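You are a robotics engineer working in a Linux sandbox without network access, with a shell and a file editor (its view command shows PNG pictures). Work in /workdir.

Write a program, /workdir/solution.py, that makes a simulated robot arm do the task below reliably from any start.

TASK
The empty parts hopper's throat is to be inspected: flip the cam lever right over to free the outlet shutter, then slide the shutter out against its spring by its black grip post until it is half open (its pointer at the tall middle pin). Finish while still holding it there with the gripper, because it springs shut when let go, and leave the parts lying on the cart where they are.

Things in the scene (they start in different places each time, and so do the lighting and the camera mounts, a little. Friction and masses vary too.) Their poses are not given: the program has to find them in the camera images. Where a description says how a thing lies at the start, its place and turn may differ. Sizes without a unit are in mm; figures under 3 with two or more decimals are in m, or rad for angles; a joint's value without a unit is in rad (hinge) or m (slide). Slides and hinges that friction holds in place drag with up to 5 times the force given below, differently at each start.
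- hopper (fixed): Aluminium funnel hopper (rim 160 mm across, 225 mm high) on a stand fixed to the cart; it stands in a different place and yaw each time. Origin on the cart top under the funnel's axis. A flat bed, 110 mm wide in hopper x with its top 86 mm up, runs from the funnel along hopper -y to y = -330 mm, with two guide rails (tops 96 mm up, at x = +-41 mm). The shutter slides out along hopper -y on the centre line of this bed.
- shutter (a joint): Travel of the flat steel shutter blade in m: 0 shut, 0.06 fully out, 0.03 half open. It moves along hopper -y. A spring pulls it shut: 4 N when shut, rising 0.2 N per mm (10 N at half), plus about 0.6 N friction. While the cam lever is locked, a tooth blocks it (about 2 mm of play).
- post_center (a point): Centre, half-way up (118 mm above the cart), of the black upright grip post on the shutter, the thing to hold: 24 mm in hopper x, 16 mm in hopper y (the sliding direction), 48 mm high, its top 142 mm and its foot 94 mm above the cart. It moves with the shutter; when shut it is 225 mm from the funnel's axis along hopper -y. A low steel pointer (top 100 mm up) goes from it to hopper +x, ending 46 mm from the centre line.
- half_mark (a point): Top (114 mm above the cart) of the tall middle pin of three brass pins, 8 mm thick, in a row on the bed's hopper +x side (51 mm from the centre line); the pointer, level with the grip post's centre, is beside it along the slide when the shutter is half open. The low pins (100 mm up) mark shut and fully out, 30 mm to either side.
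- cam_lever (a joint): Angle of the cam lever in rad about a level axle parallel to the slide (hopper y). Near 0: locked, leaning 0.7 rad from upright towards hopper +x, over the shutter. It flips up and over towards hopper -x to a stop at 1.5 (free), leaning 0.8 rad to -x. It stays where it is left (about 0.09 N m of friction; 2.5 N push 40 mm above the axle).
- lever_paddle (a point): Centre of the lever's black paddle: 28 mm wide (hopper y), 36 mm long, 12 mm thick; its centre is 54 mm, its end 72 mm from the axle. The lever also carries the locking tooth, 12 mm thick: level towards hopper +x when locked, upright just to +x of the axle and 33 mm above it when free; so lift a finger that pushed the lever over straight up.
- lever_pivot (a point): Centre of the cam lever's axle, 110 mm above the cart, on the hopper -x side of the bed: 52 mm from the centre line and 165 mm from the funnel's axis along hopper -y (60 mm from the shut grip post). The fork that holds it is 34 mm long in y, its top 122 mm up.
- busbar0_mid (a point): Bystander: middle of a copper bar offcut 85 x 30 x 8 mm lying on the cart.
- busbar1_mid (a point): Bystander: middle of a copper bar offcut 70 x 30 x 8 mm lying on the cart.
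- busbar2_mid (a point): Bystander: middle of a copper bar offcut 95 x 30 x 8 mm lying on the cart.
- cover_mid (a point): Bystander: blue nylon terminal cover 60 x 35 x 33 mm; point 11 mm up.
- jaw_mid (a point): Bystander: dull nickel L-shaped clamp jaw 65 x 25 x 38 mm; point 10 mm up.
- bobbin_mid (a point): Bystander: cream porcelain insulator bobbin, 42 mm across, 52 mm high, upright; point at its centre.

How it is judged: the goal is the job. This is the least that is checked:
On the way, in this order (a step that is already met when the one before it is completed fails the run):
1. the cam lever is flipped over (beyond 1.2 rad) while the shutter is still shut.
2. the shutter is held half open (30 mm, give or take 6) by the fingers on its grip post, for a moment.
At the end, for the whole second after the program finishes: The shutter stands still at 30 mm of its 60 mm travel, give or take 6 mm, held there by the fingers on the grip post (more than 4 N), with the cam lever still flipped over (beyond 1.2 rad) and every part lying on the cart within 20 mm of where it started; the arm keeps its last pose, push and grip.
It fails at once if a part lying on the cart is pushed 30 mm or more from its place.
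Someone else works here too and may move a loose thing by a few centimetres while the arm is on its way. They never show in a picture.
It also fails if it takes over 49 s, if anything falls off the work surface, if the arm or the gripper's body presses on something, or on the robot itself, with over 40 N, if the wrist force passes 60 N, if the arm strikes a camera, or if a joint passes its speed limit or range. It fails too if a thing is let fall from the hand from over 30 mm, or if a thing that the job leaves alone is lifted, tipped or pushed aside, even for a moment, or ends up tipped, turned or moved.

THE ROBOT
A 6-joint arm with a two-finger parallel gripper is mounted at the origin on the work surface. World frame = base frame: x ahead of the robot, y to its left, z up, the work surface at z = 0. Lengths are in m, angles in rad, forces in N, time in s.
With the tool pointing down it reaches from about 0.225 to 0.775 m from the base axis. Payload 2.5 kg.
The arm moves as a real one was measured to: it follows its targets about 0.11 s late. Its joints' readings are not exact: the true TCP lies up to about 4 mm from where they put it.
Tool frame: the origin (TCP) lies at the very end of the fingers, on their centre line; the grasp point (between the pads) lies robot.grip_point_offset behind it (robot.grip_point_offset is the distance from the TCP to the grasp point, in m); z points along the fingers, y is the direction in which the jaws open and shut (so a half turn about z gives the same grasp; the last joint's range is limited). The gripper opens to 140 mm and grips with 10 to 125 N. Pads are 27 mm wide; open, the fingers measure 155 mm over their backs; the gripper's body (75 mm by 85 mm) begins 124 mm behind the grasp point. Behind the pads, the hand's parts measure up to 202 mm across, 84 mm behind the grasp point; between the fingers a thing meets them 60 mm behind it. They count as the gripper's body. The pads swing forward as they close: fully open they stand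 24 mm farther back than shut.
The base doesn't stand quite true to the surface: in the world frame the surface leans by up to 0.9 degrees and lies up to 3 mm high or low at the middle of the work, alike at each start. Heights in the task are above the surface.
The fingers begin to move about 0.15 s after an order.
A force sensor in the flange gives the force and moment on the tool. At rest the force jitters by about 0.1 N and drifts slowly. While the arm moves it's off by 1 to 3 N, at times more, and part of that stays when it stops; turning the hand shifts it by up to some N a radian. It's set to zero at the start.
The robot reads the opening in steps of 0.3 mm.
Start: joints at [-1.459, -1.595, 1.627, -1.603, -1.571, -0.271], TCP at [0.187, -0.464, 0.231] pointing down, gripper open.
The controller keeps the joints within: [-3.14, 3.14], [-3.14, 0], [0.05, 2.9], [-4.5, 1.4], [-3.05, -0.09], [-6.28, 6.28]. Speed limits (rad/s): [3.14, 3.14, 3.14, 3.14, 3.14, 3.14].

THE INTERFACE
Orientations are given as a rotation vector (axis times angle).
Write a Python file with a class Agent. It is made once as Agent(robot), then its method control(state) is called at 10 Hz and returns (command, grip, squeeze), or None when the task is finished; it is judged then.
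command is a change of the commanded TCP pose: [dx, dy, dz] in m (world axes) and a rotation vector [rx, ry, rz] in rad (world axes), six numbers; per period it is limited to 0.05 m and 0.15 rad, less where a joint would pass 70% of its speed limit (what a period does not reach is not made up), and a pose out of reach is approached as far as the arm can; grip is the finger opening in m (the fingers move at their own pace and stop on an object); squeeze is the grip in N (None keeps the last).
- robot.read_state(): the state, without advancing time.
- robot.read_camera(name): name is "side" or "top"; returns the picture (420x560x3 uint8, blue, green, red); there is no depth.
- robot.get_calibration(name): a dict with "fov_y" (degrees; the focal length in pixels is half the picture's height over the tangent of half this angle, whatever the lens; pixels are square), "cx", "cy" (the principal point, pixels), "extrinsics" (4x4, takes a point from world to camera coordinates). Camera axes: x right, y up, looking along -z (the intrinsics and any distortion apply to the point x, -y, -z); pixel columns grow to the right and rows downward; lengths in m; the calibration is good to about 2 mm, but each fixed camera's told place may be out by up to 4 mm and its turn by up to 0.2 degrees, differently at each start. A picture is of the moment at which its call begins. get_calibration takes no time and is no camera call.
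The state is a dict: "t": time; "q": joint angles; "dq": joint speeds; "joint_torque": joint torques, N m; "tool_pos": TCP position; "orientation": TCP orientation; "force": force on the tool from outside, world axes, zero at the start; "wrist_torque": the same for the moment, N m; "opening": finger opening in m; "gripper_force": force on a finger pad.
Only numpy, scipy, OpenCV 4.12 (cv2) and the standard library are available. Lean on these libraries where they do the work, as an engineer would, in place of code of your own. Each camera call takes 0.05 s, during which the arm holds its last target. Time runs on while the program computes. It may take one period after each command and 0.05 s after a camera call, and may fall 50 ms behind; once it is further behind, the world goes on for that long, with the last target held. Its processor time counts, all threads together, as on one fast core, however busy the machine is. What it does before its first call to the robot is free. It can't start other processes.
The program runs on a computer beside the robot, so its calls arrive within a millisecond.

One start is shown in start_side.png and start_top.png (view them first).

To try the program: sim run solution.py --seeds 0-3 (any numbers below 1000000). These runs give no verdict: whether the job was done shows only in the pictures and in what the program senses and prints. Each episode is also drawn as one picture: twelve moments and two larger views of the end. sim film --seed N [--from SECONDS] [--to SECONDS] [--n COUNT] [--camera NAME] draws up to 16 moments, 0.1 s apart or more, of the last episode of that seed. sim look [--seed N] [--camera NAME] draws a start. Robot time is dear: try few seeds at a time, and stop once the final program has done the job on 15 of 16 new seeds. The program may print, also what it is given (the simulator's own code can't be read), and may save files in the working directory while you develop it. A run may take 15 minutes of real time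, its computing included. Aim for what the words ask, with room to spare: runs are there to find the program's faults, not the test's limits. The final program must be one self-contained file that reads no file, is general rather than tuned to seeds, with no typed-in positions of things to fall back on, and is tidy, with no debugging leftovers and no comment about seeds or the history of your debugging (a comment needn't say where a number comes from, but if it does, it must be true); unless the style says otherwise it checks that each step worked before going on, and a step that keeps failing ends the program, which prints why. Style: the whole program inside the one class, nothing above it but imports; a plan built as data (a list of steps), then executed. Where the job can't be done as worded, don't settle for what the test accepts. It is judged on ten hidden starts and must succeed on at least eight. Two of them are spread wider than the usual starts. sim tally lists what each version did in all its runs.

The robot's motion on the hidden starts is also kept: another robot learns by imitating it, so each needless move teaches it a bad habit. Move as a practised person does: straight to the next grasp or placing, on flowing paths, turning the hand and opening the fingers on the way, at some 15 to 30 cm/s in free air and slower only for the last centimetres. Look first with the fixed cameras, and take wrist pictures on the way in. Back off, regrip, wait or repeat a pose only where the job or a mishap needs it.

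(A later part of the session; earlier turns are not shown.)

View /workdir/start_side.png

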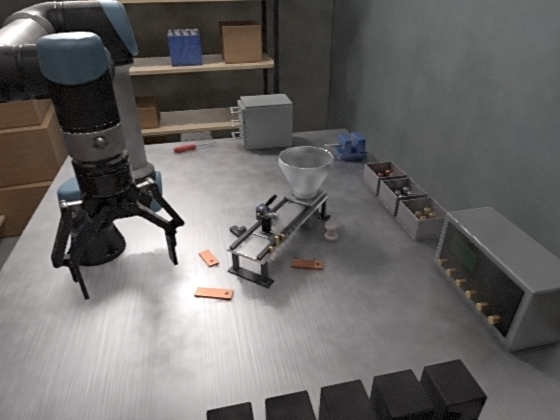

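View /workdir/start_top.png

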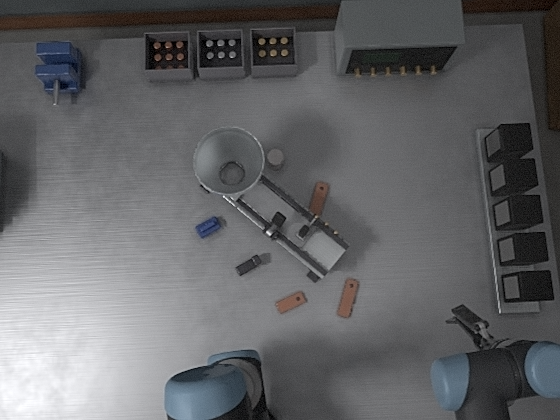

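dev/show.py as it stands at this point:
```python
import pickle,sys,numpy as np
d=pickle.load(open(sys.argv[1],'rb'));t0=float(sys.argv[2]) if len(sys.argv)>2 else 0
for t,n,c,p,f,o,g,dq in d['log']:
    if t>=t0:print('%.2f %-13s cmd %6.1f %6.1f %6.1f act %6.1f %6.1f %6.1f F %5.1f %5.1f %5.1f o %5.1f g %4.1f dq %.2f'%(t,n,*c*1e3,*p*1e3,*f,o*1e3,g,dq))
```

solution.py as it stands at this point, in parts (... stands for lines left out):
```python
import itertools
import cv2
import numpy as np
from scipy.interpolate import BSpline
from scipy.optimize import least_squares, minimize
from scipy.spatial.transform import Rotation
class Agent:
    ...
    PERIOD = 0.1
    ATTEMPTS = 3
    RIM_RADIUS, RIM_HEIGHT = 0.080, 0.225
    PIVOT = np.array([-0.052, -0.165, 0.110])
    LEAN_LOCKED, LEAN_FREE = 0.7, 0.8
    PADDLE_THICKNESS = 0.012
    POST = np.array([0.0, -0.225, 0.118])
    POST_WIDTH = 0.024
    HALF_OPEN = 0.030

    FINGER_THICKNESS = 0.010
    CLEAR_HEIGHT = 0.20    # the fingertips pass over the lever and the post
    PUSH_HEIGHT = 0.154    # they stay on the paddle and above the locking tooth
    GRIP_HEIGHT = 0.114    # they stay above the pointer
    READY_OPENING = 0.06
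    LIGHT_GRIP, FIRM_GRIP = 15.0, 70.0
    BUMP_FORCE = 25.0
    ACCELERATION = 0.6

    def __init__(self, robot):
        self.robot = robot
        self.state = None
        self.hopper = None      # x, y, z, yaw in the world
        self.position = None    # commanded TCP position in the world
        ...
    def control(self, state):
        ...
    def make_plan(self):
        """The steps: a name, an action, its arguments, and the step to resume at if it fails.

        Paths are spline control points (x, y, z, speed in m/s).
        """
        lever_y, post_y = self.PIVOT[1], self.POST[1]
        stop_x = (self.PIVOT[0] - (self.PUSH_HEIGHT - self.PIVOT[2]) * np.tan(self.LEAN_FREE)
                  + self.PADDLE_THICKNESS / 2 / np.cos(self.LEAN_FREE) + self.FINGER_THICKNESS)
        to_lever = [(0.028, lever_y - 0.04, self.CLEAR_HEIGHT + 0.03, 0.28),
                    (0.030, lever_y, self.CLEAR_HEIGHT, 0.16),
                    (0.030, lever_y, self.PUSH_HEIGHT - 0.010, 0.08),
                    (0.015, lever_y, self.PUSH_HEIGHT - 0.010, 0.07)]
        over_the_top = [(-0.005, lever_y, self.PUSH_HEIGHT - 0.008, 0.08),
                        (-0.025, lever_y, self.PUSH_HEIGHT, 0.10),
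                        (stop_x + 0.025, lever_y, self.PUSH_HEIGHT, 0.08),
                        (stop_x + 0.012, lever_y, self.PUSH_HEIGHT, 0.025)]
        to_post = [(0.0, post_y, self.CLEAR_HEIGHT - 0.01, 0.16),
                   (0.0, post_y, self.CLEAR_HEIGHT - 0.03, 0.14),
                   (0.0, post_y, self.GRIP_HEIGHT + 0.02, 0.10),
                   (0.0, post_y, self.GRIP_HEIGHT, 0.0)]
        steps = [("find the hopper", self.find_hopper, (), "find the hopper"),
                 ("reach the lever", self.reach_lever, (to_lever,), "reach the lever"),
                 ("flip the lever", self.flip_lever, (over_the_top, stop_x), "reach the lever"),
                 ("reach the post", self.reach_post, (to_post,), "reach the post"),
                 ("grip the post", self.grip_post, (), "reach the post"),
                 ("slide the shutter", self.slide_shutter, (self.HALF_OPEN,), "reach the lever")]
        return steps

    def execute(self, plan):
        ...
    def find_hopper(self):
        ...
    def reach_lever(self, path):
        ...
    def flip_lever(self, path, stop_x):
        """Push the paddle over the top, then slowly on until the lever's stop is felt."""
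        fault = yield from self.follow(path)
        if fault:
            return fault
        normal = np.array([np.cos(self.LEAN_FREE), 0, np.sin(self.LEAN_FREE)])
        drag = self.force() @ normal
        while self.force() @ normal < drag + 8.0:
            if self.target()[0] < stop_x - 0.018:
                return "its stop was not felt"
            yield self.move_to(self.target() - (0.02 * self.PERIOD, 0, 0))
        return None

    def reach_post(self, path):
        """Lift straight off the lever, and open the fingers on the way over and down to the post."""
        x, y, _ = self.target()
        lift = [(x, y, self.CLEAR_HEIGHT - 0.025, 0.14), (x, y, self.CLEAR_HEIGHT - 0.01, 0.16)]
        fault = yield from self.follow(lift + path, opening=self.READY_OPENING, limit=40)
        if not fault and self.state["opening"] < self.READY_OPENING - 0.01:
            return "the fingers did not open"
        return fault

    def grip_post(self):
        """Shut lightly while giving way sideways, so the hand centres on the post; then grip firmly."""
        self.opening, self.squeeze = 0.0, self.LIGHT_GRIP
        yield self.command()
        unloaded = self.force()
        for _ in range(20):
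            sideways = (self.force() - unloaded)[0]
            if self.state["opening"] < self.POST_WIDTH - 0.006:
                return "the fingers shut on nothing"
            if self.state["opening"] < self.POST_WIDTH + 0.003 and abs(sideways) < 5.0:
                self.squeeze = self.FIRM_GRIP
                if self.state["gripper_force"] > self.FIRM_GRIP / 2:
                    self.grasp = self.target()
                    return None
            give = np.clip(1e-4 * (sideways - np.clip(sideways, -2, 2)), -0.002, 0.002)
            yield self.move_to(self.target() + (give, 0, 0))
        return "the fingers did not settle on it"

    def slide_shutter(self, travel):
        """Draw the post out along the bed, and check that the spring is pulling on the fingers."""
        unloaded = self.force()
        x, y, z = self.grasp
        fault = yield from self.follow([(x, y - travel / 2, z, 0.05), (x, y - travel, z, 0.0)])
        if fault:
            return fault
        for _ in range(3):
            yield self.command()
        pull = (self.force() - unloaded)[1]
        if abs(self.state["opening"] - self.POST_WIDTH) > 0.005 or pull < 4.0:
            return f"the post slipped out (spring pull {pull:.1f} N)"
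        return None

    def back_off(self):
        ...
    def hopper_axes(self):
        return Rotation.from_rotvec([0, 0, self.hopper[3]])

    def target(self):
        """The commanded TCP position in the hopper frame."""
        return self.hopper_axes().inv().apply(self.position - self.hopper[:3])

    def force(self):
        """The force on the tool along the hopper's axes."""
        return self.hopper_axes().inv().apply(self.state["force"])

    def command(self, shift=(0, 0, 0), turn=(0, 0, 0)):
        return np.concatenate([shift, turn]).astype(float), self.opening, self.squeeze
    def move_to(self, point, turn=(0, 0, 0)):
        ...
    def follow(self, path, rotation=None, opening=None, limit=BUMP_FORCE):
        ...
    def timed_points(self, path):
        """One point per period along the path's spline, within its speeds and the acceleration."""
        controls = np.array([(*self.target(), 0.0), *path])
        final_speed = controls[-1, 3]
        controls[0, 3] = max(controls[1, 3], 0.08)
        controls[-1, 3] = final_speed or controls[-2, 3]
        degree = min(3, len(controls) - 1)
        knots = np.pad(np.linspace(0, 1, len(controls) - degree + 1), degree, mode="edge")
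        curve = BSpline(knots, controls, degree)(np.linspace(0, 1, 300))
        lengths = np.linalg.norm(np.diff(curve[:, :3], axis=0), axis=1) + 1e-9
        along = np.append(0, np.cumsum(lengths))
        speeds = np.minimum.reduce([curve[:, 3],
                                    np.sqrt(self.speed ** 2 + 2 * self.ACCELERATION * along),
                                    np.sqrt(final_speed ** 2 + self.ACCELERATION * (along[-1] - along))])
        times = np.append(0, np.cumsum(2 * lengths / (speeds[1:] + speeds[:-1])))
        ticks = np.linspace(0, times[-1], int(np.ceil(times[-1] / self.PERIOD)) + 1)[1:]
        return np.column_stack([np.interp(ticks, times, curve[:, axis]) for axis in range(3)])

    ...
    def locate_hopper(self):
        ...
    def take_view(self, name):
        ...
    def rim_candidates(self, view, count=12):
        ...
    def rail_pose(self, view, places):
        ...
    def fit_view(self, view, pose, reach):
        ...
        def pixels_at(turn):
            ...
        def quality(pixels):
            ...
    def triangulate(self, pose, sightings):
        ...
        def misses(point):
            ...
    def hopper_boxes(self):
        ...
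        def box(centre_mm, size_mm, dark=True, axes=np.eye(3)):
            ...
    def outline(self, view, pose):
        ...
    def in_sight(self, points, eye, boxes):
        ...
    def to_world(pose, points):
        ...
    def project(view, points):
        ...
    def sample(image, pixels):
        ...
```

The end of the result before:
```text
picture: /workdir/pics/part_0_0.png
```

```bash
cd /workdir; python3 - <<'E'
s=open('solution.py').read()
def rep(a,b,new):
    global s
    i=s.index(a);j=s.index(b,i);s=s[:i]+new+s[j:]
rep("        to_lever = [","        to_post =",'''        to_lever = [(0.032, lever_y - 0.04, self.CLEAR_HEIGHT + 0.03, 0.28),
                    (0.036, lever_y, self.CLEAR_HEIGHT, 0.18),
                    (0.036, lever_y, 0.145, 0.12),
                    (0.028, lever_y, 0.127, 0.08),
                    (0.018, lever_y, 0.132, 0.07)]
        # The finger rises with the paddle's tip, which would jam on a finger moving level.
        over_the_top = [(0.003, lever_y, 0.144, 0.07),
                        (-0.012, lever_y, self.PUSH_HEIGHT + 0.003, 0.09),
                        (-0.035, lever_y, self.PUSH_HEIGHT + 0.003, 0.11),
                        (stop_x + 0.025, lever_y, self.PUSH_HEIGHT, 0.09),
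                        (stop_x + 0.012, lever_y, self.PUSH_HEIGHT, self.FEELING_SPEED)]
''')
rep("        normal = np.array([np.cos","    def reach_post",'''        drag = self.force()[0]
        while self.force()[0] < drag + 6.0:
            if self.target()[0] < stop_x - 0.025:
                return "its stop was not felt"
            yield self.move_to(self.target() - (self.FEELING_SPEED * self.PERIOD, 0, 0))
        return None

''')
rep("        x, y, _ = self.target()\n        lift","        lift =","        x, y, _ = self.measured()\n")
rep("    def grip_post","    def slide_shutter",'''    def grip_post(self):
        """Shut the fingers gently, centring the hand when one touches first; then grip firmly."""
        self.squeeze = self.LIGHT_GRIP
        unloaded = self.force()[0]
        for _ in range(30):
            sideways = self.force()[0] - unloaded
            gap = self.state["opening"] - self.POST_WIDTH
            if gap < -0.008:
                return "the fingers shut on nothing"
            point = self.target()
            if abs(sideways) > 4.0:
                point[0] = self.measured()[0] + np.sign(sideways) * max(gap, 0) / 2 + sideways * 5e-5
            if gap < 0.001 and abs(sideways) < 8.0:
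                self.opening, self.squeeze = 0.0, self.FIRM_GRIP
                if self.state["gripper_force"] > self.FIRM_GRIP / 2:
                    self.grasp = self.target()
                    return None
            self.opening = max(min(self.opening - 0.006, self.POST_WIDTH + 0.018), 0.0)
            yield self.move_to(point)
        return "the fingers did not settle on it"

''')
s=s.replace('''    def force(self):''','''    def measured(self):
        """The measured TCP position in the hopper frame."""
        return self.hopper_axes().inv().apply(self.state["tool_pos"] - self.hopper[:3])

    def force(self):''')
s=s.replace("FINGER_THICKNESS = 0.010","FINGER_THICKNESS = 0.006\n    SAG = 0.0015           # how far the arm gives under the spring's pull")
s=s.replace("(self.HALF_OPEN,)","(self.HALF_OPEN + self.SAG,)")
s=s.replace("15.0, 70.0","12.0, 70.0").replace("    ACCELERATION","    FEELING_SPEED = 0.025\n    ACCELERATION")
s=s.replace("        steps = [(","        return [(").replace("        return steps\n","").replace('\n                 ("','\n                ("')
open('solution.py','w').write(s)
E
cat > dev/slip.py <<'E'

_B2=Agent
class Agent(_B2):
    def make_plan(s): return super().make_plan()+[("ret",s.ret,(),"ret")]
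    def ret(s):
        for _ in range(15): yield s.command()
        x,y,z=s.grasp
        yield from s.follow([(x,y-.006,z,0)])
        for _ in range(16):
            yield s.move_to(s.target()+(0,.0005,0))
E
cat solution.py dev/tail.py dev/slip.py > dev/logged.py; rm logs/*; sim run dev/logged.py --seeds 7-9; for f in logs/*; do echo $f; python3 dev/show.py $f 2.9 | awk '!($2=="reach_post" && $6>165)'; done | cut -c1-112 | sed 's/  */ /g'
```

```text
seed 7: ran (14.11 s, 0.11 s of it while the program computed)
  peaks (forces smoothed over 0.04 s; joint_speed as a share of its limit): {'wrist_N': 19.85, 'joint_speed': 0.32}
  printed:
    The lever is over and the shutter is held half open.
    /workdir/logs/1799222407_3896.pkl [ 0.663  0.142  0.002 -0.299]
seed 8: ran (14.41 s, 0.11 s of it while the program computed)
  peaks (forces smoothed over 0.04 s; joint_speed as a share of its limit): {'wrist_N': 20.48, 'joint_speed': 0.2}
  printed:
    The lever is over and the shutter is held half open.
    /workdir/logs/1799222406_3895.pkl [ 0.489  0.265 -0.001  0.619]
seed 9: ran (13.8 s, 0.1 s of it while the program computed)
  peaks (forces smoothed over 0.04 s; joint_speed as a share of its limit): {'wrist_N': 20.83, 'joint_speed': 0.19}
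  printed:
    The lever is over and the shutter is held half open.
    /workdir/logs/1799222406_3897.pkl [0.464 0.031 0.001 0.418]
seed 7 drawn, picture: /workdir/pics/film_20_7.png
seed 8 drawn, picture: /workdir/pics/film_20_8.png
seed 9 drawn, picture: /workdir/pics/film_20_9.png
3 run
logs/1799222406_3895.pkl
2.91 reach_lever cmd -24.7 -209.0 218.2 act -70.5 -226.7 221.7 F -0.3 -0.2 -0.8 o 0.0 g 0.0 dq 0.41
3.01 reach_lever cmd -3.1 -200.1 215.7 act -47.5 -218.1 220.2 F -0.3 -1.1 -0.2 o 0.0 g 0.0 dq 0.41
3.11 reach_lever cmd 17.2 -190.5 212.1 act -25.2 -209.4 218.3 F -0.4 -2.5 0.6 o 0.0 g 0.0 dq 0.41
3.21 reach_lever cmd 33.3 -179.4 204.3 act -3.6 -200.4 215.7 F 2.0 -0.5 0.8 o 0.0 g 0.0 dq 0.38
3.31 reach_lever cmd 35.5 -170.2 188.4 act 16.2 -190.7 211.4 F 1.1 -0.8 -0.0 o 0.0 g 0.0 dq 0.31
3.41 reach_lever cmd 35.6 -166.3 173.0 act 30.4 -180.1 202.6 F 2.1 -1.2 1.6 o 0.0 g 0.0 dq 0.28
3.51 reach_lever cmd 35.0 -165.1 159.2 act 34.8 -171.5 188.4 F 1.1 -0.0 -0.2 o 0.0 g 0.0 dq 0.37
3.61 reach_lever cmd 33.6 -165.0 147.1 act 35.5 -167.0 173.4 F 0.7 0.2 0.2 o 0.0 g 0.0 dq 0.36
3.71 reach_lever cmd 30.8 -165.0 137.0 act 34.9 -165.4 159.7 F 1.5 -1.7 0.4 o 0.0 g 0.0 dq 0.33
3.81 reach_lever cmd 25.0 -165.0 130.9 act 33.3 -165.1 147.6 F 1.3 -1.0 -0.5 o 0.0 g 0.0 dq 0.29
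3.91 reach_lever cmd 18.0 -165.0 132.0 act 30.1 -165.0 137.8 F 2.1 -0.8 -0.7 o 0.0 g 0.0 dq 0.28
4.01 flip_lever cmd 12.3 -165.0 136.6 act 24.5 -164.9 132.3 F 0.9 -0.6 -0.7 o 0.0 g 0.0 dq 0.22
4.11 flip_lever cmd 6.6 -165.0 141.1 act 18.1 -164.9 132.7 F 0.2 -0.1 -1.5 o 0.0 g 0.0 dq 0.15
4.21 flip_lever cmd 1.0 -165.0 145.6 act 12.3 -165.0 136.6 F 0.3 0.1 -0.8 o 0.0 g 0.0 dq 0.15
4.31 flip_lever cmd -5.1 -165.0 149.9 act 6.7 -165.0 141.1 F 1.9 -1.2 0.2 o 0.0 g 0.0 dq 0.15
4.41 flip_lever cmd -12.1 -165.0 153.7 act 1.2 -165.0 145.5 F 5.3 -0.7 -1.8 o -0.0 g 2.0 dq 0.15
4.51 flip_lever cmd -20.5 -165.0 156.1 act -4.7 -165.0 149.8 F 5.6 -1.3 -1.0 o -0.0 g 2.3 dq 0.16
4.61 flip_lever cmd -29.8 -165.0 156.6 act -11.6 -165.0 153.7 F 6.7 0.3 2.6 o -0.0 g 2.9 dq 0.19
4.71 flip_lever cmd -39.4 -165.0 156.0 act -19.3 -165.1 156.6 F 8.9 1.7 7.3 o -0.0 g 3.7 dq 0.20
4.81 flip_lever cmd -48.7 -165.0 155.2 act -28.7 -165.2 157.3 F 7.7 -0.1 5.1 o -0.0 g 2.8 dq 0.24
4.91 flip_lever cmd -56.8 -165.0 154.5 act -38.4 -165.2 156.7 F 6.1 -1.2 5.2 o -0.0 g 2.4 dq 0.25
5.01 flip_lever cmd -63.1 -165.0 154.2 act -47.2 -165.2 156.2 F 6.4 0.4 7.7 o -0.0 g 3.6 dq 0.23
5.11 flip_lever cmd -67.7 -165.0 154.0 act -55.3 -165.2 155.4 F 6.6 -0.6 0.3 o -0.0 g 3.0 dq 0.19
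5.21 flip_lever cmd -70.7 -165.0 154.0 act -61.9 -165.0 154.5 F 7.8 -1.2 -2.2 o -0.0 g 2.6 dq 0.13
5.31 flip_lever cmd -73.2 -165.0 154.0 act -66.5 -165.0 154.3 F 7.6 -0.8 -1.7 o -0.0 g 2.5 dq 0.09
5.41 flip_lever cmd -75.7 -165.0 154.0 act -69.7 -165.0 154.3 F 7.3 -1.0 -0.6 o -0.0 g 2.4 dq 0.07
5.51 flip_lever cmd -78.2 -165.0 154.0 act -72.4 -165.0 154.3 F 7.7 -0.4 -0.5 o -0.0 g 2.4 dq 0.06
5.61 flip_lever cmd -80.7 -165.0 154.0 act -74.9 -165.0 154.3 F 7.3 -0.7 -0.6 o -0.0 g 2.3 dq 0.06
5.71 flip_lever cmd -83.2 -165.0 154.0 act -77.4 -165.0 154.3 F 6.8 -0.7 -0.6 o -0.0 g 2.3 dq 0.06
5.81 flip_lever cmd -85.7 -165.0 154.0 act -79.9 -165.0 154.3 F 7.3 -1.0 0.7 o -0.0 g 2.2 dq 0.06
5.91 flip_lever cmd -88.2 -165.0 154.0 act -82.4 -165.0 154.3 F 6.2 -0.6 0.8 o -0.0 g 2.2 dq 0.06
6.01 flip_lever cmd -90.7 -165.0 154.0 act -84.7 -165.0 154.4 F 11.1 -1.0 1.9 o -0.0 g 4.0 dq 0.05
6.11 reach_post cmd -89.6 -165.0 159.2 act -86.1 -165.0 154.9 F 19.0 -1.5 1.7 o -0.0 g 6.9 dq 0.06
7.11 reach_post cmd -0.0 -225.0 159.5 act -7.9 -219.6 182.6 F 1.7 -1.0 1.4 o 60.0 g 0.0 dq 0.28
7.21 reach_post cmd 0.0 -225.0 147.6 act -1.7 -223.9 172.1 F 0.8 -0.6 0.2 o 60.0 g 0.0 dq 0.26
7.31 reach_post cmd -0.0 -225.0 136.7 act -0.2 -224.9 159.7 F 1.9 -0.6 -0.7 o 60.0 g 0.0 dq 0.29
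7.41 reach_post cmd 0.0 -225.0 126.9 act -0.0 -225.0 147.9 F -0.9 -0.4 -0.1 o 60.0 g 0.0 dq 0.28
7.51 reach_post cmd -0.0 -225.0 119.7 act 0.0 -225.0 137.0 F 1.5 -0.7 1.2 o 60.0 g 0.0 dq 0.25
7.61 reach_post cmd -0.0 -225.0 115.5 act -0.0 -225.0 127.5 F 1.6 0.2 0.1 o 60.0 g 0.0 dq 0.20
7.71 reach_post cmd -0.0 -225.0 114.0 act -0.1 -224.9 120.4 F 0.5 0.7 -0.2 o 60.0 g 0.0 dq 0.14
7.81 grip_post cmd -0.0 -225.0 114.0 act -0.1 -225.0 116.1 F 1.1 -0.6 0.3 o 60.0 g 0.0 dq 0.07
7.91 grip_post cmd -0.0 -225.0 114.0 act -0.1 -224.9 114.3 F 1.0 -0.9 -0.2 o 60.0 g 0.0 dq 0.02
8.01 grip_post cmd -0.0 -225.0 114.0 act -0.0 -225.0 114.0 F 1.0 -1.0 0.3 o 50.2 g 0.0 dq 0.00
8.11 grip_post cmd -0.0 -225.0 114.0 act -0.0 -225.0 114.0 F 0.9 -0.8 0.4 o 36.3 g 0.0 dq 0.00
8.21 grip_post cmd -0.0 -225.0 114.0 act -0.0 -225.0 114.0 F 0.4 -1.0 0.4 o 30.5 g 0.0 dq 0.00
8.31 grip_post cmd -0.0 -225.0 114.0 act -0.0 -225.0 114.0 F 0.7 -1.0 0.2 o 24.4 g 0.0 dq 0.00
8.41 slide_shutter cmd -0.0 -227.9 114.0 act 0.0 -225.0 114.3 F -1.2 -0.1 3.7 o 21.4 g 68.7 dq 0.00
8.51 slide_shutter cmd -0.0 -234.4 114.0 act -0.0 -225.3 114.3 F -2.1 4.5 5.8 o 21.4 g 68.9 dq 0.02
8.61 slide_shutter cmd -0.0 -240.4 114.0 act -0.0 -228.1 114.3 F -2.5 5.4 6.4 o 21.4 g 68.9 dq 0.07
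8.71 slide_shutter cmd 0.0 -245.8 114.0 act -0.0 -233.7 114.3 F -2.9 6.4 6.5 o 21.4 g 69.0 dq 0.09
8.81 slide_shutter cmd 0.0 -250.9 114.0 act -0.0 -239.4 114.3 F -2.8 8.0 8.0 o 21.4 g 69.1 dq 0.09
8.91 slide_shutter cmd -0.0 -255.1 114.0 act -0.0 -244.8 114.4 F -3.2 8.7 8.3 o 21.4 g 69.2 dq 0.08
9.01 slide_shutter cmd 0.0 -256.5 114.0 act -0.0 -249.7 114.4 F -4.0 8.7 9.5 o 21.4 g 69.3 dq 0.07
9.11 slide_shutter cmd 0.0 -256.5 114.0 act -0.0 -253.4 114.4 F -4.4 9.0 10.5 o 21.4 g 69.3 dq 0.04
9.21 slide_shutter cmd 0.0 -256.5 114.0 act -0.0 -255.1 114.4 F -4.7 9.9 10.0 o 21.4 g 69.4 dq 0.01
9.31 slide_shutter cmd 0.0 -256.5 114.0 act 0.0 -255.3 114.4 F -4.9 10.4 9.7 o 21.4 g 69.4 dq 0.00
9.41 ret cmd 0.0 -256.5 114.0 act 0.0 -255.4 114.4 F -4.5 10.4 10.1 o 21.4 g 69.4 dq 0.00
9.51 ret cmd 0.0 -256.5 114.0 act 0.0 -255.4 114.5 F -4.5 10.4 10.1 o 21.4 g 69.3 dq 0.00
9.61 ret cmd 0.0 -256.5 114.0 act 0.0 -255.4 114.4 F -4.8 10.6 9.9 o 21.4 g 69.3 dq 0.00
9.71 ret cmd 0.0 -256.5 114.0 act 0.0 -255.4 114.5 F -4.7 10.3 10.0 o 21.4 g 69.3 dq 0.00
9.81 ret cmd 0.0 -256.5 114.0 act 0.0 -255.4 114.4 F -4.5 10.3 10.1 o 21.4 g 69.3 dq 0.00
9.91 ret cmd 0.0 -256.5 114.0 act 0.0 -255.4 114.5 F -5.0 10.4 10.1 o 21.4 g 69.3 dq 0.00
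10.01 ret cmd 0.0 -256.5 114.0 act 0.0 -255.4 114.5 F -4.3 10.5 9.8 o 21.4 g 69.3 dq 0.00
10.11 ret cmd 0.0 -256.5 114.0 act 0.0 -255.4 114.4 F -4.6 10.7 10.0 o 21.4 g 69.3 dq 0.00
10.21 ret cmd 0.0 -256.5 114.0 act 0.0 -255.4 114.4 F -4.6 10.3 9.9 o 21.4 g 69.3 dq 0.00
10.31 ret cmd 0.0 -256.5 114.0 act 0.0 -255.4 114.5 F -4.7 10.4 9.9 o 21.4 g 69.3 dq 0.00
10.41 ret cmd 0.0 -256.5 114.0 act 0.0 -255.4 114.5 F -4.6 10.3 9.9 o 21.4 g 69.3 dq 0.00
10.51 ret cmd 0.0 -256.5 114.0 act 0.0 -255.4 114.5 F -4.4 10.2 10.0 o 21.4 g 69.3 dq 0.00
10.61 ret cmd 0.0 -256.5 114.0 act 0.0 -255.4 114.4 F -4.8 10.4 10.1 o 21.4 g 69.3 dq 0.00
10.71 ret cmd 0.0 -256.5 114.0 act 0.0 -255.4 114.5 F -4.9 10.4 9.9 o 21.4 g 69.3 dq 0.00
10.81 ret cmd 0.0 -256.5 114.0 act 0.0 -255.4 114.5 F -4.9 10.6 10.3 o 21.4 g 69.3 dq 0.00
10.91 ret cmd -0.0 -252.1 114.0 act 0.0 -255.4 114.5 F -4.8 10.4 10.1 o 21.4 g 69.3 dq 0.00
11.01 ret cmd -0.0 -244.2 114.0 act 0.0 -254.6 114.5 F -3.4 8.7 9.4 o 21.4 g 69.3 dq 0.04
11.11 ret cmd -0.0 -236.9 114.0 act -0.0 -250.5 114.4 F -3.2 7.3 7.5 o 21.4 g 69.2 dq 0.10
11.21 ret cmd -0.0 -232.5 114.0 act -0.0 -243.6 114.3 F -3.3 6.7 6.7 o 21.4 g 69.1 dq 0.11
11.31 ret cmd -0.0 -231.0 114.0 act -0.0 -236.9 114.3 F -2.6 5.6 6.1 o 21.4 g 68.9 dq 0.09
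11.41 ret cmd -0.0 -230.5 114.0 act 0.0 -232.7 114.3 F -1.7 4.3 5.0 o 21.4 g 68.9 dq 0.04
11.51 ret cmd -0.0 -230.0 114.0 act 0.0 -230.8 114.3 F -1.7 4.3 5.0 o 21.4 g 68.9 dq 0.02
11.61 ret cmd -0.0 -229.5 114.0 act 0.0 -230.1 114.3 F -1.8 2.9 4.9 o 21.4 g 68.9 dq 0.01
11.71 ret cmd -0.0 -229.0 114.0 act 0.0 -229.6 114.3 F -1.9 3.1 4.8 o 21.4 g 68.9 dq 0.01
11.81 ret cmd -0.0 -228.5 114.0 act 0.0 -229.1 114.3 F -1.9 2.9 5.1 o 21.4 g 68.9 dq 0.01
11.91 ret cmd -0.0 -228.0 114.0 act 0.0 -228.6 114.3 F -1.9 2.7 4.9 o 21.4 g 68.9 dq 0.01
12.01 ret cmd -0.0 -227.5 114.0 act 0.0 -228.1 114.3 F -2.2 2.7 4.8 o 21.4 g 68.8 dq 0.01
12.11 ret cmd -0.0 -227.0 114.0 act 0.0 -227.6 114.3 F -1.7 2.9 4.8 o 21.4 g 68.8 dq 0.01
12.21 ret cmd -0.0 -226.5 114.0 act 0.0 -227.1 114.3 F -1.7 2.7 4.7 o 21.4 g 68.8 dq 0.01
12.31 ret cmd -0.0 -226.0 114.0 act 0.0 -226.7 114.3 F -1.4 2.7 4.9 o 21.4 g 68.8 dq 0.01
12.41 ret cmd -0.0 -225.5 114.0 act 0.0 -226.2 114.3 F -1.8 2.2 4.9 o 21.4 g 68.8 dq 0.01
12.51 ret cmd -0.0 -225.0 114.0 act 0.0 -225.7 114.3 F -1.5 2.3 4.7 o 21.4 g 68.8 dq 0.01
12.61 ret cmd -0.0 -224.5 114.0 act 0.0 -225.2 114.3 F -1.7 2.2 4.6 o 21.4 g 68.8 dq 0.01
12.71 ret cmd -0.0 -224.0 114.0 act 0.0 -225.0 114.3 F -0.7 -1.0 3.2 o 21.4 g 68.7 dq 0.01
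12.81 ret cmd -0.0 -223.5 114.0 act 0.0 -224.9 114.3 F -0.1 -4.2 2.1 o 21.4 g 68.6 dq 0.01
12.91 ret cmd -0.0 -223.0 114.0 act -0.0 -224.8 114.4 F 0.8 -6.9 0.9 o 21.4 g 68.5 dq 0.01
13.01 - cmd -0.0 -223.0 114.0 act -0.0 -224.7 114.4 F 1.2 -10.3 -0.1 o 21.4 g 68.4 dq 0.01
logs/1799222406_3897.pkl
2.90 reach_lever cmd 25.1 -165.0 130.9 act 33.4 -165.1 148.0 F 1.7 1.2 0.6 o 0.0 g 0.0 dq 0.29
3.00 reach_lever cmd 18.0 -165.0 132.0 act 30.2 -164.9 138.0 F 0.6 -0.2 -1.1 o 0.0 g 0.0 dq 0.26
3.10 flip_lever cmd 12.3 -165.0 136.6 act 24.6 -164.8 132.4 F 0.2 0.4 -1.6 o 0.0 g 0.0 dq 0.19
3.20 flip_lever cmd 6.6 -165.0 141.1 act 18.2 -164.8 132.7 F 1.3 -0.2 -1.2 o 0.0 g 0.0 dq 0.14
3.30 flip_lever cmd 1.0 -165.0 145.6 act 12.4 -165.0 136.6 F 0.2 -0.2 -0.8 o 0.0 g 0.0 dq 0.14
3.40 flip_lever cmd -5.1 -165.0 149.9 act 6.7 -165.0 141.1 F -0.0 -1.0 -0.8 o 0.0 g 0.0 dq 0.13
3.50 flip_lever cmd -12.1 -165.0 153.7 act 1.0 -165.0 145.5 F 0.1 -0.1 -0.4 o 0.0 g 0.0 dq 0.14
3.60 flip_lever cmd -20.5 -165.0 156.1 act -4.8 -165.0 149.8 F 5.1 0.2 -0.6 o -0.0 g 2.5 dq 0.15
3.70 flip_lever cmd -29.8 -165.0 156.6 act -11.5 -165.0 153.7 F 6.6 0.1 3.4 o -0.0 g 3.7 dq 0.17
3.80 flip_lever cmd -39.4 -165.0 156.0 act -19.3 -165.2 156.6 F 8.2 0.6 6.1 o -0.0 g 4.0 dq 0.18
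3.90 flip_lever cmd -48.7 -165.0 155.2 act -28.8 -165.3 157.2 F 6.0 -0.3 5.0 o -0.0 g 3.0 dq 0.19
4.00 flip_lever cmd -56.8 -165.0 154.5 act -38.5 -165.3 156.6 F 6.2 0.8 3.8 o -0.0 g 2.4 dq 0.20
4.10 flip_lever cmd -63.1 -165.0 154.2 act -47.3 -165.3 156.0 F 6.1 0.3 5.5 o -0.0 g 3.5 dq 0.18
4.20 flip_lever cmd -67.7 -165.0 154.0 act -55.4 -165.3 155.4 F 5.1 0.8 3.8 o -0.0 g 3.2 dq 0.15
4.30 flip_lever cmd -70.7 -165.0 154.0 act -61.9 -165.1 154.5 F 6.4 -0.8 -2.1 o -0.0 g 2.7 dq 0.11
4.40 flip_lever cmd -73.2 -165.0 154.0 act -66.5 -164.9 154.2 F 6.2 0.7 -2.2 o -0.0 g 2.6 dq 0.07
4.50 flip_lever cmd -75.7 -165.0 154.0 act -69.7 -165.0 154.2 F 6.2 0.3 -1.7 o -0.0 g 2.5 dq 0.05
4.60 flip_lever cmd -78.2 -165.0 154.0 act -72.4 -164.9 154.2 F 6.6 0.1 -1.0 o -0.0 g 2.4 dq 0.05
4.70 flip_lever cmd -80.7 -165.0 154.0 act -74.9 -164.9 154.2 F 6.3 -0.9 -1.2 o -0.0 g 2.4 dq 0.05
4.80 flip_lever cmd -83.2 -165.0 154.0 act -77.4 -164.9 154.2 F 6.2 -0.1 -0.7 o -0.0 g 2.3 dq 0.05
4.90 flip_lever cmd -85.7 -165.0 154.0 act -79.9 -165.0 154.2 F 6.8 0.3 -0.1 o -0.0 g 2.3 dq 0.05
5.00 flip_lever cmd -88.2 -165.0 154.0 act -82.4 -165.0 154.2 F 5.9 -0.1 -0.4 o -0.0 g 2.2 dq 0.05
5.10 flip_lever cmd -90.7 -165.0 154.0 act -85.0 -165.0 154.2 F 6.1 0.3 0.1 o -0.0 g 2.2 dq 0.05
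5.20 flip_lever cmd -93.2 -165.0 154.0 act -87.5 -165.0 154.2 F 4.9 0.4 0.5 o -0.0 g 2.1 dq 0.05
5.30 reach_post cmd -92.2 -165.0 159.3 act -89.1 -165.0 154.5 F 15.3 -0.1 0.4 o -0.0 g 5.7 dq 0.05
6.30 reach_post cmd 0.0 -225.0 160.1 act -8.8 -219.3 183.0 F -0.4 -0.5 0.5 o 60.0 g 0.0 dq 0.30
6.40 reach_post cmd 0.0 -225.0 148.1 act -2.0 -223.8 172.8 F 0.1 -0.2 -0.4 o 60.0 g 0.0 dq 0.28
6.50 reach_post cmd 0.0 -225.0 137.0 act -0.3 -224.9 160.4 F 2.3 0.3 0.3 o 60.0 g 0.0 dq 0.30
6.60 reach_post cmd 0.0 -225.0 127.1 act -0.0 -225.0 148.4 F -0.2 0.5 -0.8 o 60.0 g 0.0 dq 0.29
6.70 reach_post cmd 0.0 -225.0 119.8 act 0.0 -225.0 137.4 F 0.3 -0.5 -1.2 o 60.0 g 0.0 dq 0.26
6.80 reach_post cmd 0.0 -225.0 115.5 act -0.0 -225.0 127.7 F -0.3 -0.1 -0.8 o 60.0 g 0.0 dq 0.21
6.90 reach_post cmd 0.0 -225.0 114.0 act -0.1 -224.9 120.5 F 0.2 -0.2 -0.6 o 60.0 g 0.0 dq 0.14
7.00 grip_post cmd 0.0 -225.0 114.0 act -0.0 -225.0 116.2 F -1.2 0.2 -0.4 o 60.0 g 0.0 dq 0.07
7.10 grip_post cmd 0.0 -225.0 114.0 act -0.1 -224.9 114.3 F -0.3 -0.4 -0.6 o 60.0 g 0.0 dq 0.02
7.20 grip_post cmd 0.0 -225.0 114.0 act -0.0 -225.0 114.0 F -0.3 -0.6 -0.6 o 50.2 g 0.0 dq 0.00
7.30 grip_post cmd 0.0 -225.0 114.0 act -0.0 -225.0 114.0 F -0.3 -0.1 -0.4 o 36.3 g 0.0 dq 0.00
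7.40 grip_post cmd 0.0 -225.0 114.0 act -0.0 -225.0 114.0 F -0.4 -0.1 -0.6 o 30.5 g 0.0 dq 0.00
7.50 grip_post cmd -2.8 -225.0 114.0 act -1.5 -225.1 114.0 F -20.5 4.0 11.0 o 24.7 g 9.5 dq 0.03
7.60 grip_post cmd -2.9 -225.0 114.0 act -2.3 -225.2 114.1 F -13.6 3.1 7.4 o 23.7 g 12.2 dq 0.04
7.70 grip_post cmd -2.9 -225.0 114.0 act -2.8 -225.1 114.2 F -2.7 0.6 2.0 o 23.7 g 11.6 dq 0.02
7.80 slide_shutter cmd -2.9 -227.9 114.0 act -2.9 -225.1 114.5 F -1.4 1.7 5.3 o 21.0 g 74.8 dq 0.00
7.90 slide_shutter cmd -2.9 -234.4 114.0 act -2.9 -225.4 114.4 F -1.9 5.5 7.0 o 21.0 g 75.0 dq 0.03
8.00 slide_shutter cmd -2.9 -240.4 114.0 act -2.9 -228.3 114.4 F -3.1 6.3 6.9 o 21.0 g 75.0 dq 0.10
8.10 slide_shutter cmd -2.9 -245.8 114.0 act -2.9 -233.9 114.4 F -4.0 6.4 8.1 o 21.0 g 75.1 dq 0.12
8.20 slide_shutter cmd -2.9 -250.9 114.0 act -2.9 -239.7 114.5 F -4.3 8.1 9.1 o 21.0 g 75.2 dq 0.11
8.30 slide_shutter cmd -2.9 -255.1 114.0 act -2.9 -245.1 114.5 F -4.3 9.0 10.0 o 21.0 g 75.3 dq 0.11
8.40 slide_shutter cmd -2.9 -256.5 114.0 act -2.9 -250.0 114.5 F -4.7 10.4 10.6 o 21.0 g 75.4 dq 0.09
8.50 slide_shutter cmd -2.9 -256.5 114.0 act -2.9 -253.7 114.5 F -5.3 10.7 12.1 o 21.0 g 75.5 dq 0.05
8.60 slide_shutter cmd -2.9 -256.5 114.0 act -2.9 -255.4 114.5 F -4.9 11.4 12.1 o 21.0 g 75.5 dq 0.02
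8.70 slide_shutter cmd -2.9 -256.5 114.0 act -2.9 -255.7 114.5 F -5.1 11.8 11.6 o 21.0 g 75.5 dq 0.00
8.80 ret cmd -2.9 -256.5 114.0 act -2.9 -255.7 114.5 F -5.2 11.5 11.8 o 21.0 g 75.5 dq 0.00
8.90 ret cmd -2.9 -256.5 114.0 act -2.9 -255.7 114.5 F -5.0 11.4 11.9 o 21.0 g 75.5 dq 0.00
9.00 ret cmd -2.9 -256.5 114.0 act -2.9 -255.7 114.5 F -4.9 11.7 12.0 o 21.0 g 75.5 dq 0.00
9.10 ret cmd -2.9 -256.5 114.0 act -2.9 -255.7 114.5 F -4.8 11.9 11.6 o 21.0 g 75.5 dq 0.00
9.20 ret cmd -2.9 -256.5 114.0 act -2.9 -255.7 114.5 F -4.7 11.6 11.6 o 21.0 g 75.5 dq 0.00
9.30 ret cmd -2.9 -256.5 114.0 act -2.9 -255.7 114.5 F -5.2 11.4 11.9 o 21.0 g 75.5 dq 0.00
9.40 ret cmd -2.9 -256.5 114.0 act -2.9 -255.7 114.5 F -4.9 11.4 11.8 o 21.0 g 75.5 dq 0.00
9.50 ret cmd -2.9 -256.5 114.0 act -2.9 -255.7 114.5 F -5.2 11.6 11.7 o 21.0 g 75.5 dq 0.00
9.60 ret cmd -2.9 -256.5 114.0 act -2.9 -255.7 114.5 F -4.8 11.5 11.8 o 21.0 g 75.5 dq 0.00
9.70 ret cmd -2.9 -256.5 114.0 act -2.9 -255.7 114.5 F -4.6 11.8 11.9 o 21.0 g 75.5 dq 0.00
9.80 ret cmd -2.9 -256.5 114.0 act -2.9 -255.7 114.5 F -4.7 11.6 11.8 o 21.0 g 75.5 dq 0.00
9.90 ret cmd -2.9 -256.5 114.0 act -2.9 -255.7 114.5 F -4.7 11.6 12.1 o 21.0 g 75.5 dq 0.00
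10.00 ret cmd -2.9 -256.5 114.0 act -2.9 -255.7 114.5 F -4.8 11.6 11.9 o 21.0 g 75.5 dq 0.00
10.10 ret cmd -2.9 -256.5 114.0 act -2.9 -255.7 114.5 F -4.9 11.7 12.0 o 21.0 g 75.5 dq 0.00
10.20 ret cmd -2.9 -256.5 114.0 act -2.9 -255.7 114.5 F -5.0 11.6 12.0 o 21.0 g 75.5 dq 0.00
10.30 ret cmd -2.9 -252.1 114.0 act -2.9 -255.7 114.5 F -4.9 11.4 11.9 o 21.0 g 75.5 dq 0.00
10.40 ret cmd -2.9 -244.2 114.0 act -2.9 -255.0 114.6 F -3.7 9.2 10.9 o 21.0 g 75.5 dq 0.05
10.50 ret cmd -2.9 -236.9 114.0 act -2.9 -250.8 114.5 F -4.0 8.1 9.4 o 21.0 g 75.3 dq 0.12
10.60 ret cmd -2.9 -232.5 114.0 act -2.9 -243.9 114.4 F -3.2 6.7 8.5 o 21.0 g 75.2 dq 0.15
10.70 ret cmd -2.9 -231.0 114.0 act -2.9 -237.2 114.4 F -2.6 5.8 6.8 o 21.0 g 75.0 dq 0.11
10.80 ret cmd -2.9 -230.5 114.0 act -2.8 -232.9 114.5 F -2.3 4.7 6.5 o 21.0 g 74.9 dq 0.06
10.90 ret cmd -2.9 -230.0 114.0 act -2.8 -231.1 114.5 F -1.9 4.3 7.3 o 21.0 g 75.0 dq 0.02
11.00 ret cmd -2.9 -229.5 114.0 act -2.8 -230.3 114.5 F -1.7 4.2 7.2 o 21.0 g 75.0 dq 0.01
11.10 ret cmd -2.9 -229.0 114.0 act -2.8 -229.8 114.4 F -1.9 4.1 7.1 o 21.0 g 75.0 dq 0.01
11.20 ret cmd -2.9 -228.5 114.0 act -2.8 -229.3 114.4 F -1.8 3.5 7.0 o 21.0 g 75.0 dq 0.01
11.30 ret cmd -2.9 -228.0 114.0 act -2.8 -228.8 114.4 F -2.1 3.8 7.3 o 21.0 g 75.0 dq 0.01
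11.40 ret cmd -2.9 -227.5 114.0 act -2.8 -228.4 114.4 F -2.0 3.6 7.1 o 21.0 g 75.0 dq 0.01
11.50 ret cmd -2.9 -227.0 114.0 act -2.8 -227.9 114.4 F -2.1 3.4 7.2 o 21.0 g 75.0 dq 0.01
11.60 ret cmd -2.9 -226.5 114.0 act -2.8 -227.4 114.4 F -2.3 3.2 6.8 o 21.0 g 74.9 dq 0.01
11.70 ret cmd -2.9 -226.0 114.0 act -2.8 -226.9 114.4 F -2.0 3.1 6.5 o 21.0 g 74.9 dq 0.01
11.80 ret cmd -2.9 -225.5 114.0 act -2.8 -226.4 114.4 F -2.0 3.5 6.3 o 21.0 g 74.9 dq 0.01
11.90 ret cmd -2.9 -225.0 114.0 act -2.8 -225.9 114.4 F -2.3 3.0 6.2 o 21.0 g 74.9 dq 0.01
12.00 ret cmd -2.9 -224.5 114.0 act -2.8 -225.4 114.4 F -1.9 2.4 6.4 o 21.0 g 74.9 dq 0.01
12.10 ret cmd -2.9 -224.0 114.0 act -2.8 -225.1 114.5 F -1.5 -0.0 5.0 o 21.0 g 74.8 dq 0.01
12.20 ret cmd -2.9 -223.5 114.0 act -2.8 -224.9 114.5 F -0.7 -3.3 3.1 o 21.0 g 74.6 dq 0.01
12.30 ret cmd -2.9 -223.0 114.0 act -2.9 -224.8 114.5 F 0.3 -6.7 1.3 o 21.0 g 74.4 dq 0.01
12.40 - cmd -2.9 -223.0 114.0 act -2.9 -224.7 114.6 F 1.1 -10.2 -0.3 o 21.0 g 74.2 dq 0.01
logs/1799222407_3896.pkl
2.91 reach_lever cmd 35.6 -166.4 174.0 act 32.5 -183.3 203.8 F 0.6 -0.6 0.6 o 0.0 g 0.0 dq 0.24
3.01 reach_lever cmd 35.1 -165.1 159.9 act 35.1 -172.3 189.6 F 1.0 -1.5 0.5 o 0.0 g 0.0 dq 0.35
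3.11 reach_lever cmd 33.7 -165.0 147.5 act 35.5 -167.2 174.4 F 1.7 -1.7 -0.2 o 0.0 g 0.0 dq 0.35
3.21 reach_lever cmd 30.9 -165.0 137.2 act 34.9 -165.4 160.3 F 1.7 -1.8 0.1 o 0.0 g 0.0 dq 0.33
3.31 reach_lever cmd 25.1 -165.0 130.9 act 33.4 -165.1 148.0 F 0.9 -1.3 0.3 o 0.0 g 0.0 dq 0.29
3.41 reach_lever cmd 18.0 -165.0 132.0 act 30.2 -165.0 138.0 F 0.5 -1.5 0.5 o 0.0 g 0.0 dq 0.30
3.51 flip_lever cmd 12.3 -165.0 136.6 act 24.6 -165.0 132.3 F 1.0 -1.7 -0.3 o 0.0 g 0.0 dq 0.24
3.61 flip_lever cmd 6.6 -165.0 141.1 act 18.1 -165.0 132.7 F -0.0 -1.3 -1.1 o 0.0 g 0.0 dq 0.16
3.71 flip_lever cmd 1.0 -165.0 145.6 act 12.3 -165.0 136.6 F 1.2 -1.7 -0.5 o 0.0 g 0.0 dq 0.15
3.81 flip_lever cmd -5.1 -165.0 149.9 act 6.7 -165.0 141.1 F 1.6 -1.6 -2.8 o -0.0 g 1.4 dq 0.15
3.91 flip_lever cmd -12.1 -165.0 153.7 act 1.3 -165.0 145.5 F 4.5 -1.7 -1.9 o -0.0 g 2.1 dq 0.15
4.01 flip_lever cmd -20.5 -165.0 156.1 act -4.9 -165.0 149.7 F 5.0 -0.1 -3.3 o -0.0 g 1.9 dq 0.17
4.11 flip_lever cmd -29.8 -165.0 156.6 act -11.9 -164.9 153.4 F 5.6 -0.8 -2.4 o -0.0 g 2.2 dq 0.19
4.21 flip_lever cmd -39.4 -165.0 156.0 act -19.8 -164.9 156.1 F 7.1 -1.0 3.6 o -0.0 g 3.2 dq 0.22
4.31 flip_lever cmd -48.7 -165.0 155.2 act -28.6 -164.9 157.3 F 6.8 -0.8 6.4 o -0.0 g 3.0 dq 0.26
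4.41 flip_lever cmd -56.8 -165.0 154.5 act -38.2 -165.0 156.8 F 8.4 -1.1 6.9 o -0.0 g 3.7 dq 0.27
4.51 flip_lever cmd -63.1 -165.0 154.2 act -46.9 -165.0 156.4 F 6.6 -0.4 8.0 o -0.0 g 3.8 dq 0.24
4.61 flip_lever cmd -67.7 -165.0 154.0 act -55.3 -164.9 155.4 F 7.3 0.6 -2.9 o -0.0 g 3.0 dq 0.21
4.71 flip_lever cmd -70.7 -165.0 154.0 act -61.8 -165.0 154.6 F 8.4 -0.8 -1.0 o -0.0 g 2.8 dq 0.14
4.81 flip_lever cmd -73.2 -165.0 154.0 act -66.4 -165.1 154.4 F 7.4 -0.7 0.0 o -0.0 g 2.7 dq 0.10
4.91 flip_lever cmd -75.7 -165.0 154.0 act -69.6 -165.1 154.4 F 7.8 -1.4 -0.6 o -0.0 g 2.6 dq 0.07
5.01 flip_lever cmd -78.2 -165.0 154.0 act -72.2 -165.1 154.5 F 7.5 -1.1 0.3 o -0.0 g 2.6 dq 0.07
5.11 flip_lever cmd -80.7 -165.0 154.0 act -74.8 -165.1 154.4 F 7.6 -0.8 0.2 o -0.0 g 2.5 dq 0.06
5.21 flip_lever cmd -83.2 -165.0 154.0 act -77.3 -165.1 154.4 F 7.3 -1.1 0.1 o -0.0 g 2.4 dq 0.06
5.31 flip_lever cmd -85.7 -165.0 154.0 act -79.8 -165.1 154.4 F 6.7 -1.8 0.1 o -0.0 g 2.4 dq 0.06
5.41 flip_lever cmd -88.2 -165.0 154.0 act -82.3 -165.1 154.4 F 7.3 -1.0 0.2 o -0.0 g 2.3 dq 0.06
5.51 flip_lever cmd -90.7 -165.0 154.0 act -84.5 -165.1 154.6 F 11.6 -0.5 1.0 o -0.0 g 4.1 dq 0.06
5.61 reach_post cmd -89.6 -165.0 159.2 act -86.0 -165.1 155.1 F 18.5 -0.6 0.3 o -0.0 g 6.7 dq 0.06
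6.61 reach_post cmd -0.0 -225.0 159.5 act -7.8 -219.4 182.5 F 2.1 -1.7 2.9 o 60.0 g 0.0 dq 0.21
6.71 reach_post cmd -0.0 -225.0 147.6 act -1.6 -223.9 172.1 F 1.3 -1.2 -0.1 o 60.0 g 0.0 dq 0.28
6.81 reach_post cmd -0.0 -225.0 136.7 act -0.2 -224.9 159.7 F 0.8 -2.2 0.7 o 60.0 g 0.0 dq 0.30
6.91 reach_post cmd -0.0 -225.0 126.9 act 0.0 -225.0 147.9 F 0.2 -1.1 0.4 o 60.0 g 0.0 dq 0.28
7.01 reach_post cmd -0.0 -225.0 119.7 act 0.0 -225.0 137.0 F 0.4 -1.0 0.0 o 60.0 g 0.0 dq 0.26
7.11 reach_post cmd -0.0 -225.0 115.4 act -0.0 -225.0 127.5 F 0.9 -1.3 0.4 o 60.0 g 0.0 dq 0.20
7.21 reach_post cmd -0.0 -225.0 114.0 act -0.1 -225.0 120.4 F 0.2 -1.2 0.3 o 60.0 g 0.0 dq 0.14
7.31 grip_post cmd -0.0 -225.0 114.0 act -0.1 -225.0 116.1 F 0.8 -0.7 0.7 o 60.0 g 0.0 dq 0.07
7.41 grip_post cmd -0.0 -225.0 114.0 act -0.1 -225.0 114.3 F 0.2 -0.9 0.9 o 60.0 g 0.0 dq 0.02
7.51 grip_post cmd -0.0 -225.0 114.0 act -0.0 -225.0 114.0 F 0.2 -0.9 0.9 o 50.2 g 0.0 dq 0.00
7.61 grip_post cmd -0.0 -225.0 114.0 act -0.0 -225.0 114.0 F 0.0 -0.8 0.9 o 36.3 g 0.0 dq 0.00
7.71 grip_post cmd -0.0 -225.0 114.0 act -0.0 -225.0 114.0 F 0.3 -0.8 1.2 o 30.5 g 0.0 dq 0.00
7.81 grip_post cmd 2.1 -225.0 114.0 act 1.0 -225.0 114.3 F 16.4 0.6 -8.7 o 24.7 g 7.3 dq 0.04
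7.91 grip_post cmd 2.1 -225.0 114.0 act 1.7 -225.0 114.3 F 10.1 0.0 -3.1 o 23.4 g 13.6 dq 0.04
8.01 grip_post cmd 2.1 -225.0 114.0 act 2.0 -225.0 114.2 F -0.7 -0.8 3.7 o 23.4 g 14.4 dq 0.02
8.11 slide_shutter cmd 2.1 -227.9 114.0 act 2.1 -225.0 114.5 F -3.0 -0.8 6.8 o 21.0 g 74.6 dq 0.00
8.21 slide_shutter cmd 2.1 -234.4 114.0 act 2.2 -225.3 114.5 F -2.7 4.3 6.3 o 21.0 g 74.5 dq 0.03
8.31 slide_shutter cmd 2.1 -240.4 114.0 act 2.1 -227.9 114.4 F -2.5 4.2 6.5 o 21.0 g 74.5 dq 0.08
8.41 slide_shutter cmd 2.1 -245.8 114.0 act 2.1 -233.4 114.4 F -4.1 6.3 6.7 o 21.0 g 74.5 dq 0.10
8.51 slide_shutter cmd 2.1 -250.9 114.0 act 2.1 -239.1 114.4 F -3.8 6.6 7.3 o 21.0 g 74.6 dq 0.09
8.61 slide_shutter cmd 2.1 -255.1 114.0 act 2.0 -244.4 114.4 F -3.6 7.4 7.3 o 21.0 g 74.6 dq 0.09
8.71 slide_shutter cmd 2.1 -256.5 114.0 act 2.0 -249.3 114.4 F -3.6 8.6 6.8 o 21.0 g 74.6 dq 0.08
8.81 slide_shutter cmd 2.1 -256.5 114.0 act 2.0 -253.0 114.4 F -4.3 9.5 7.3 o 21.0 g 74.7 dq 0.04
8.91 slide_shutter cmd 2.1 -256.5 114.0 act 2.0 -254.6 114.4 F -4.1 9.7 7.4 o 21.0 g 74.7 dq 0.01
9.01 slide_shutter cmd 2.1 -256.5 114.0 act 2.0 -254.9 114.4 F -4.1 10.1 7.2 o 21.0 g 74.7 dq 0.00
9.11 ret cmd 2.1 -256.5 114.0 act 2.0 -254.9 114.4 F -4.3 10.3 7.3 o 21.0 g 74.7 dq 0.00
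9.21 ret cmd 2.1 -256.5 114.0 act 2.0 -254.9 114.4 F -4.4 10.2 7.1 o 21.0 g 74.7 dq 0.00
9.31 ret cmd 2.1 -256.5 114.0 act 2.0 -254.9 114.4 F -4.2 9.9 7.1 o 21.0 g 74.7 dq 0.00
9.41 ret cmd 2.1 -256.5 114.0 act 2.0 -254.9 114.4 F -4.3 10.2 7.4 o 21.0 g 74.7 dq 0.00
9.51 ret cmd 2.1 -256.5 114.0 act 2.0 -254.9 114.4 F -4.2 10.1 7.1 o 21.0 g 74.7 dq 0.00
9.61 ret cmd 2.1 -256.5 114.0 act 2.0 -254.9 114.4 F -4.0 10.3 7.2 o 21.0 g 74.7 dq 0.00
9.71 ret cmd 2.1 -256.5 114.0 act 2.0 -254.9 114.4 F -4.3 10.2 7.0 o 21.0 g 74.7 dq 0.00
9.81 ret cmd 2.1 -256.5 114.0 act 2.0 -254.9 114.4 F -3.9 10.0 7.1 o 21.0 g 74.7 dq 0.00
9.91 ret cmd 2.1 -256.5 114.0 act 2.0 -254.9 114.4 F -4.2 10.3 7.6 o 21.0 g 74.7 dq 0.00
10.01 ret cmd 2.1 -256.5 114.0 act 2.0 -254.9 114.4 F -4.1 10.2 7.2 o 21.0 g 74.7 dq 0.00
10.11 ret cmd 2.1 -256.5 114.0 act 2.0 -254.9 114.4 F -4.1 10.2 7.3 o 21.0 g 74.7 dq 0.00
10.21 ret cmd 2.1 -256.5 114.0 act 2.0 -254.9 114.4 F -4.5 10.1 7.3 o 21.0 g 74.7 dq 0.00
10.31 ret cmd 2.1 -256.5 114.0 act 2.0 -254.9 114.4 F -4.2 10.0 7.3 o 21.0 g 74.7 dq 0.00
10.41 ret cmd 2.1 -256.5 114.0 act 2.0 -254.9 114.4 F -4.0 10.1 7.2 o 21.0 g 74.7 dq 0.00
10.51 ret cmd 2.1 -256.5 114.0 act 2.0 -254.9 114.4 F -4.3 10.0 7.3 o 21.0 g 74.7 dq 0.00
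10.61 ret cmd 2.1 -252.1 114.0 act 2.0 -254.9 114.4 F -4.2 10.4 7.4 o 21.0 g 74.7 dq 0.00
10.71 ret cmd 2.1 -244.2 114.0 act 2.0 -254.2 114.4 F -5.3 7.6 7.6 o 21.0 g 74.7 dq 0.04
10.81 ret cmd 2.1 -236.9 114.0 act 2.0 -250.1 114.5 F -5.2 6.1 7.8 o 21.0 g 74.7 dq 0.10
10.91 ret cmd 2.1 -232.5 114.0 act 2.0 -243.3 114.5 F -3.9 5.8 7.2 o 21.0 g 74.7 dq 0.12
11.01 ret cmd 2.1 -231.0 114.0 act 2.1 -236.7 114.5 F -2.4 5.4 6.3 o 21.0 g 74.6 dq 0.10
11.11 ret cmd 2.1 -230.5 114.0 act 2.1 -232.4 114.5 F -2.6 3.5 5.5 o 21.0 g 74.6 dq 0.05
11.21 ret cmd 2.1 -230.0 114.0 act 2.1 -230.6 114.5 F -2.8 3.5 6.5 o 21.0 g 74.6 dq 0.02
11.31 ret cmd 2.1 -229.5 114.0 act 2.1 -229.9 114.5 F -2.4 2.5 6.9 o 21.0 g 74.6 dq 0.01
11.41 ret cmd 2.1 -229.0 114.0 act 2.1 -229.3 114.5 F -2.1 2.1 6.3 o 21.0 g 74.6 dq 0.01
11.51 ret cmd 2.1 -228.5 114.0 act 2.1 -228.9 114.5 F -2.0 2.4 6.1 o 21.0 g 74.6 dq 0.01
11.61 ret cmd 2.1 -228.0 114.0 act 2.1 -228.4 114.5 F -1.7 1.7 6.5 o 21.0 g 74.6 dq 0.01
11.71 ret cmd 2.1 -227.5 114.0 act 2.1 -227.9 114.5 F -2.0 2.1 6.6 o 21.0 g 74.6 dq 0.01
11.81 ret cmd 2.1 -227.0 114.0 act 2.1 -227.4 114.5 F -1.9 1.9 6.4 o 21.0 g 74.6 dq 0.01
11.91 ret cmd 2.1 -226.5 114.0 act 2.1 -226.9 114.5 F -2.3 2.2 6.4 o 21.0 g 74.6 dq 0.01
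12.01 ret cmd 2.1 -226.0 114.0 act 2.1 -226.4 114.4 F -1.8 1.9 6.0 o 21.0 g 74.6 dq 0.01
12.11 ret cmd 2.1 -225.5 114.0 act 2.1 -225.9 114.5 F -1.8 2.0 6.1 o 21.0 g 74.6 dq 0.01
12.21 ret cmd 2.1 -225.0 114.0 act 2.1 -225.5 114.5 F -1.7 1.7 6.4 o 21.0 g 74.6 dq 0.01
12.31 ret cmd 2.1 -224.5 114.0 act 2.1 -225.0 114.5 F -1.5 0.4 6.1 o 21.0 g 74.6 dq 0.01
12.41 ret cmd 2.1 -224.0 114.0 act 2.1 -224.9 114.5 F -2.3 -2.5 6.4 o 21.0 g 74.6 dq 0.01
12.51 ret cmd 2.1 -223.5 114.0 act 2.2 -224.8 114.5 F -2.8 -5.4 6.9 o 21.0 g 74.6 dq 0.01
12.61 ret cmd 2.1 -223.0 114.0 act 2.2 -224.7 114.5 F -2.9 -7.8 6.8 o 21.0 g 74.6 dq 0.01
12.71 - cmd 2.1 -223.0 114.0 act 2.2 -224.6 114.5 F -3.6 -10.2 7.3 o 21.0 g 74.6 dq 0.01
```

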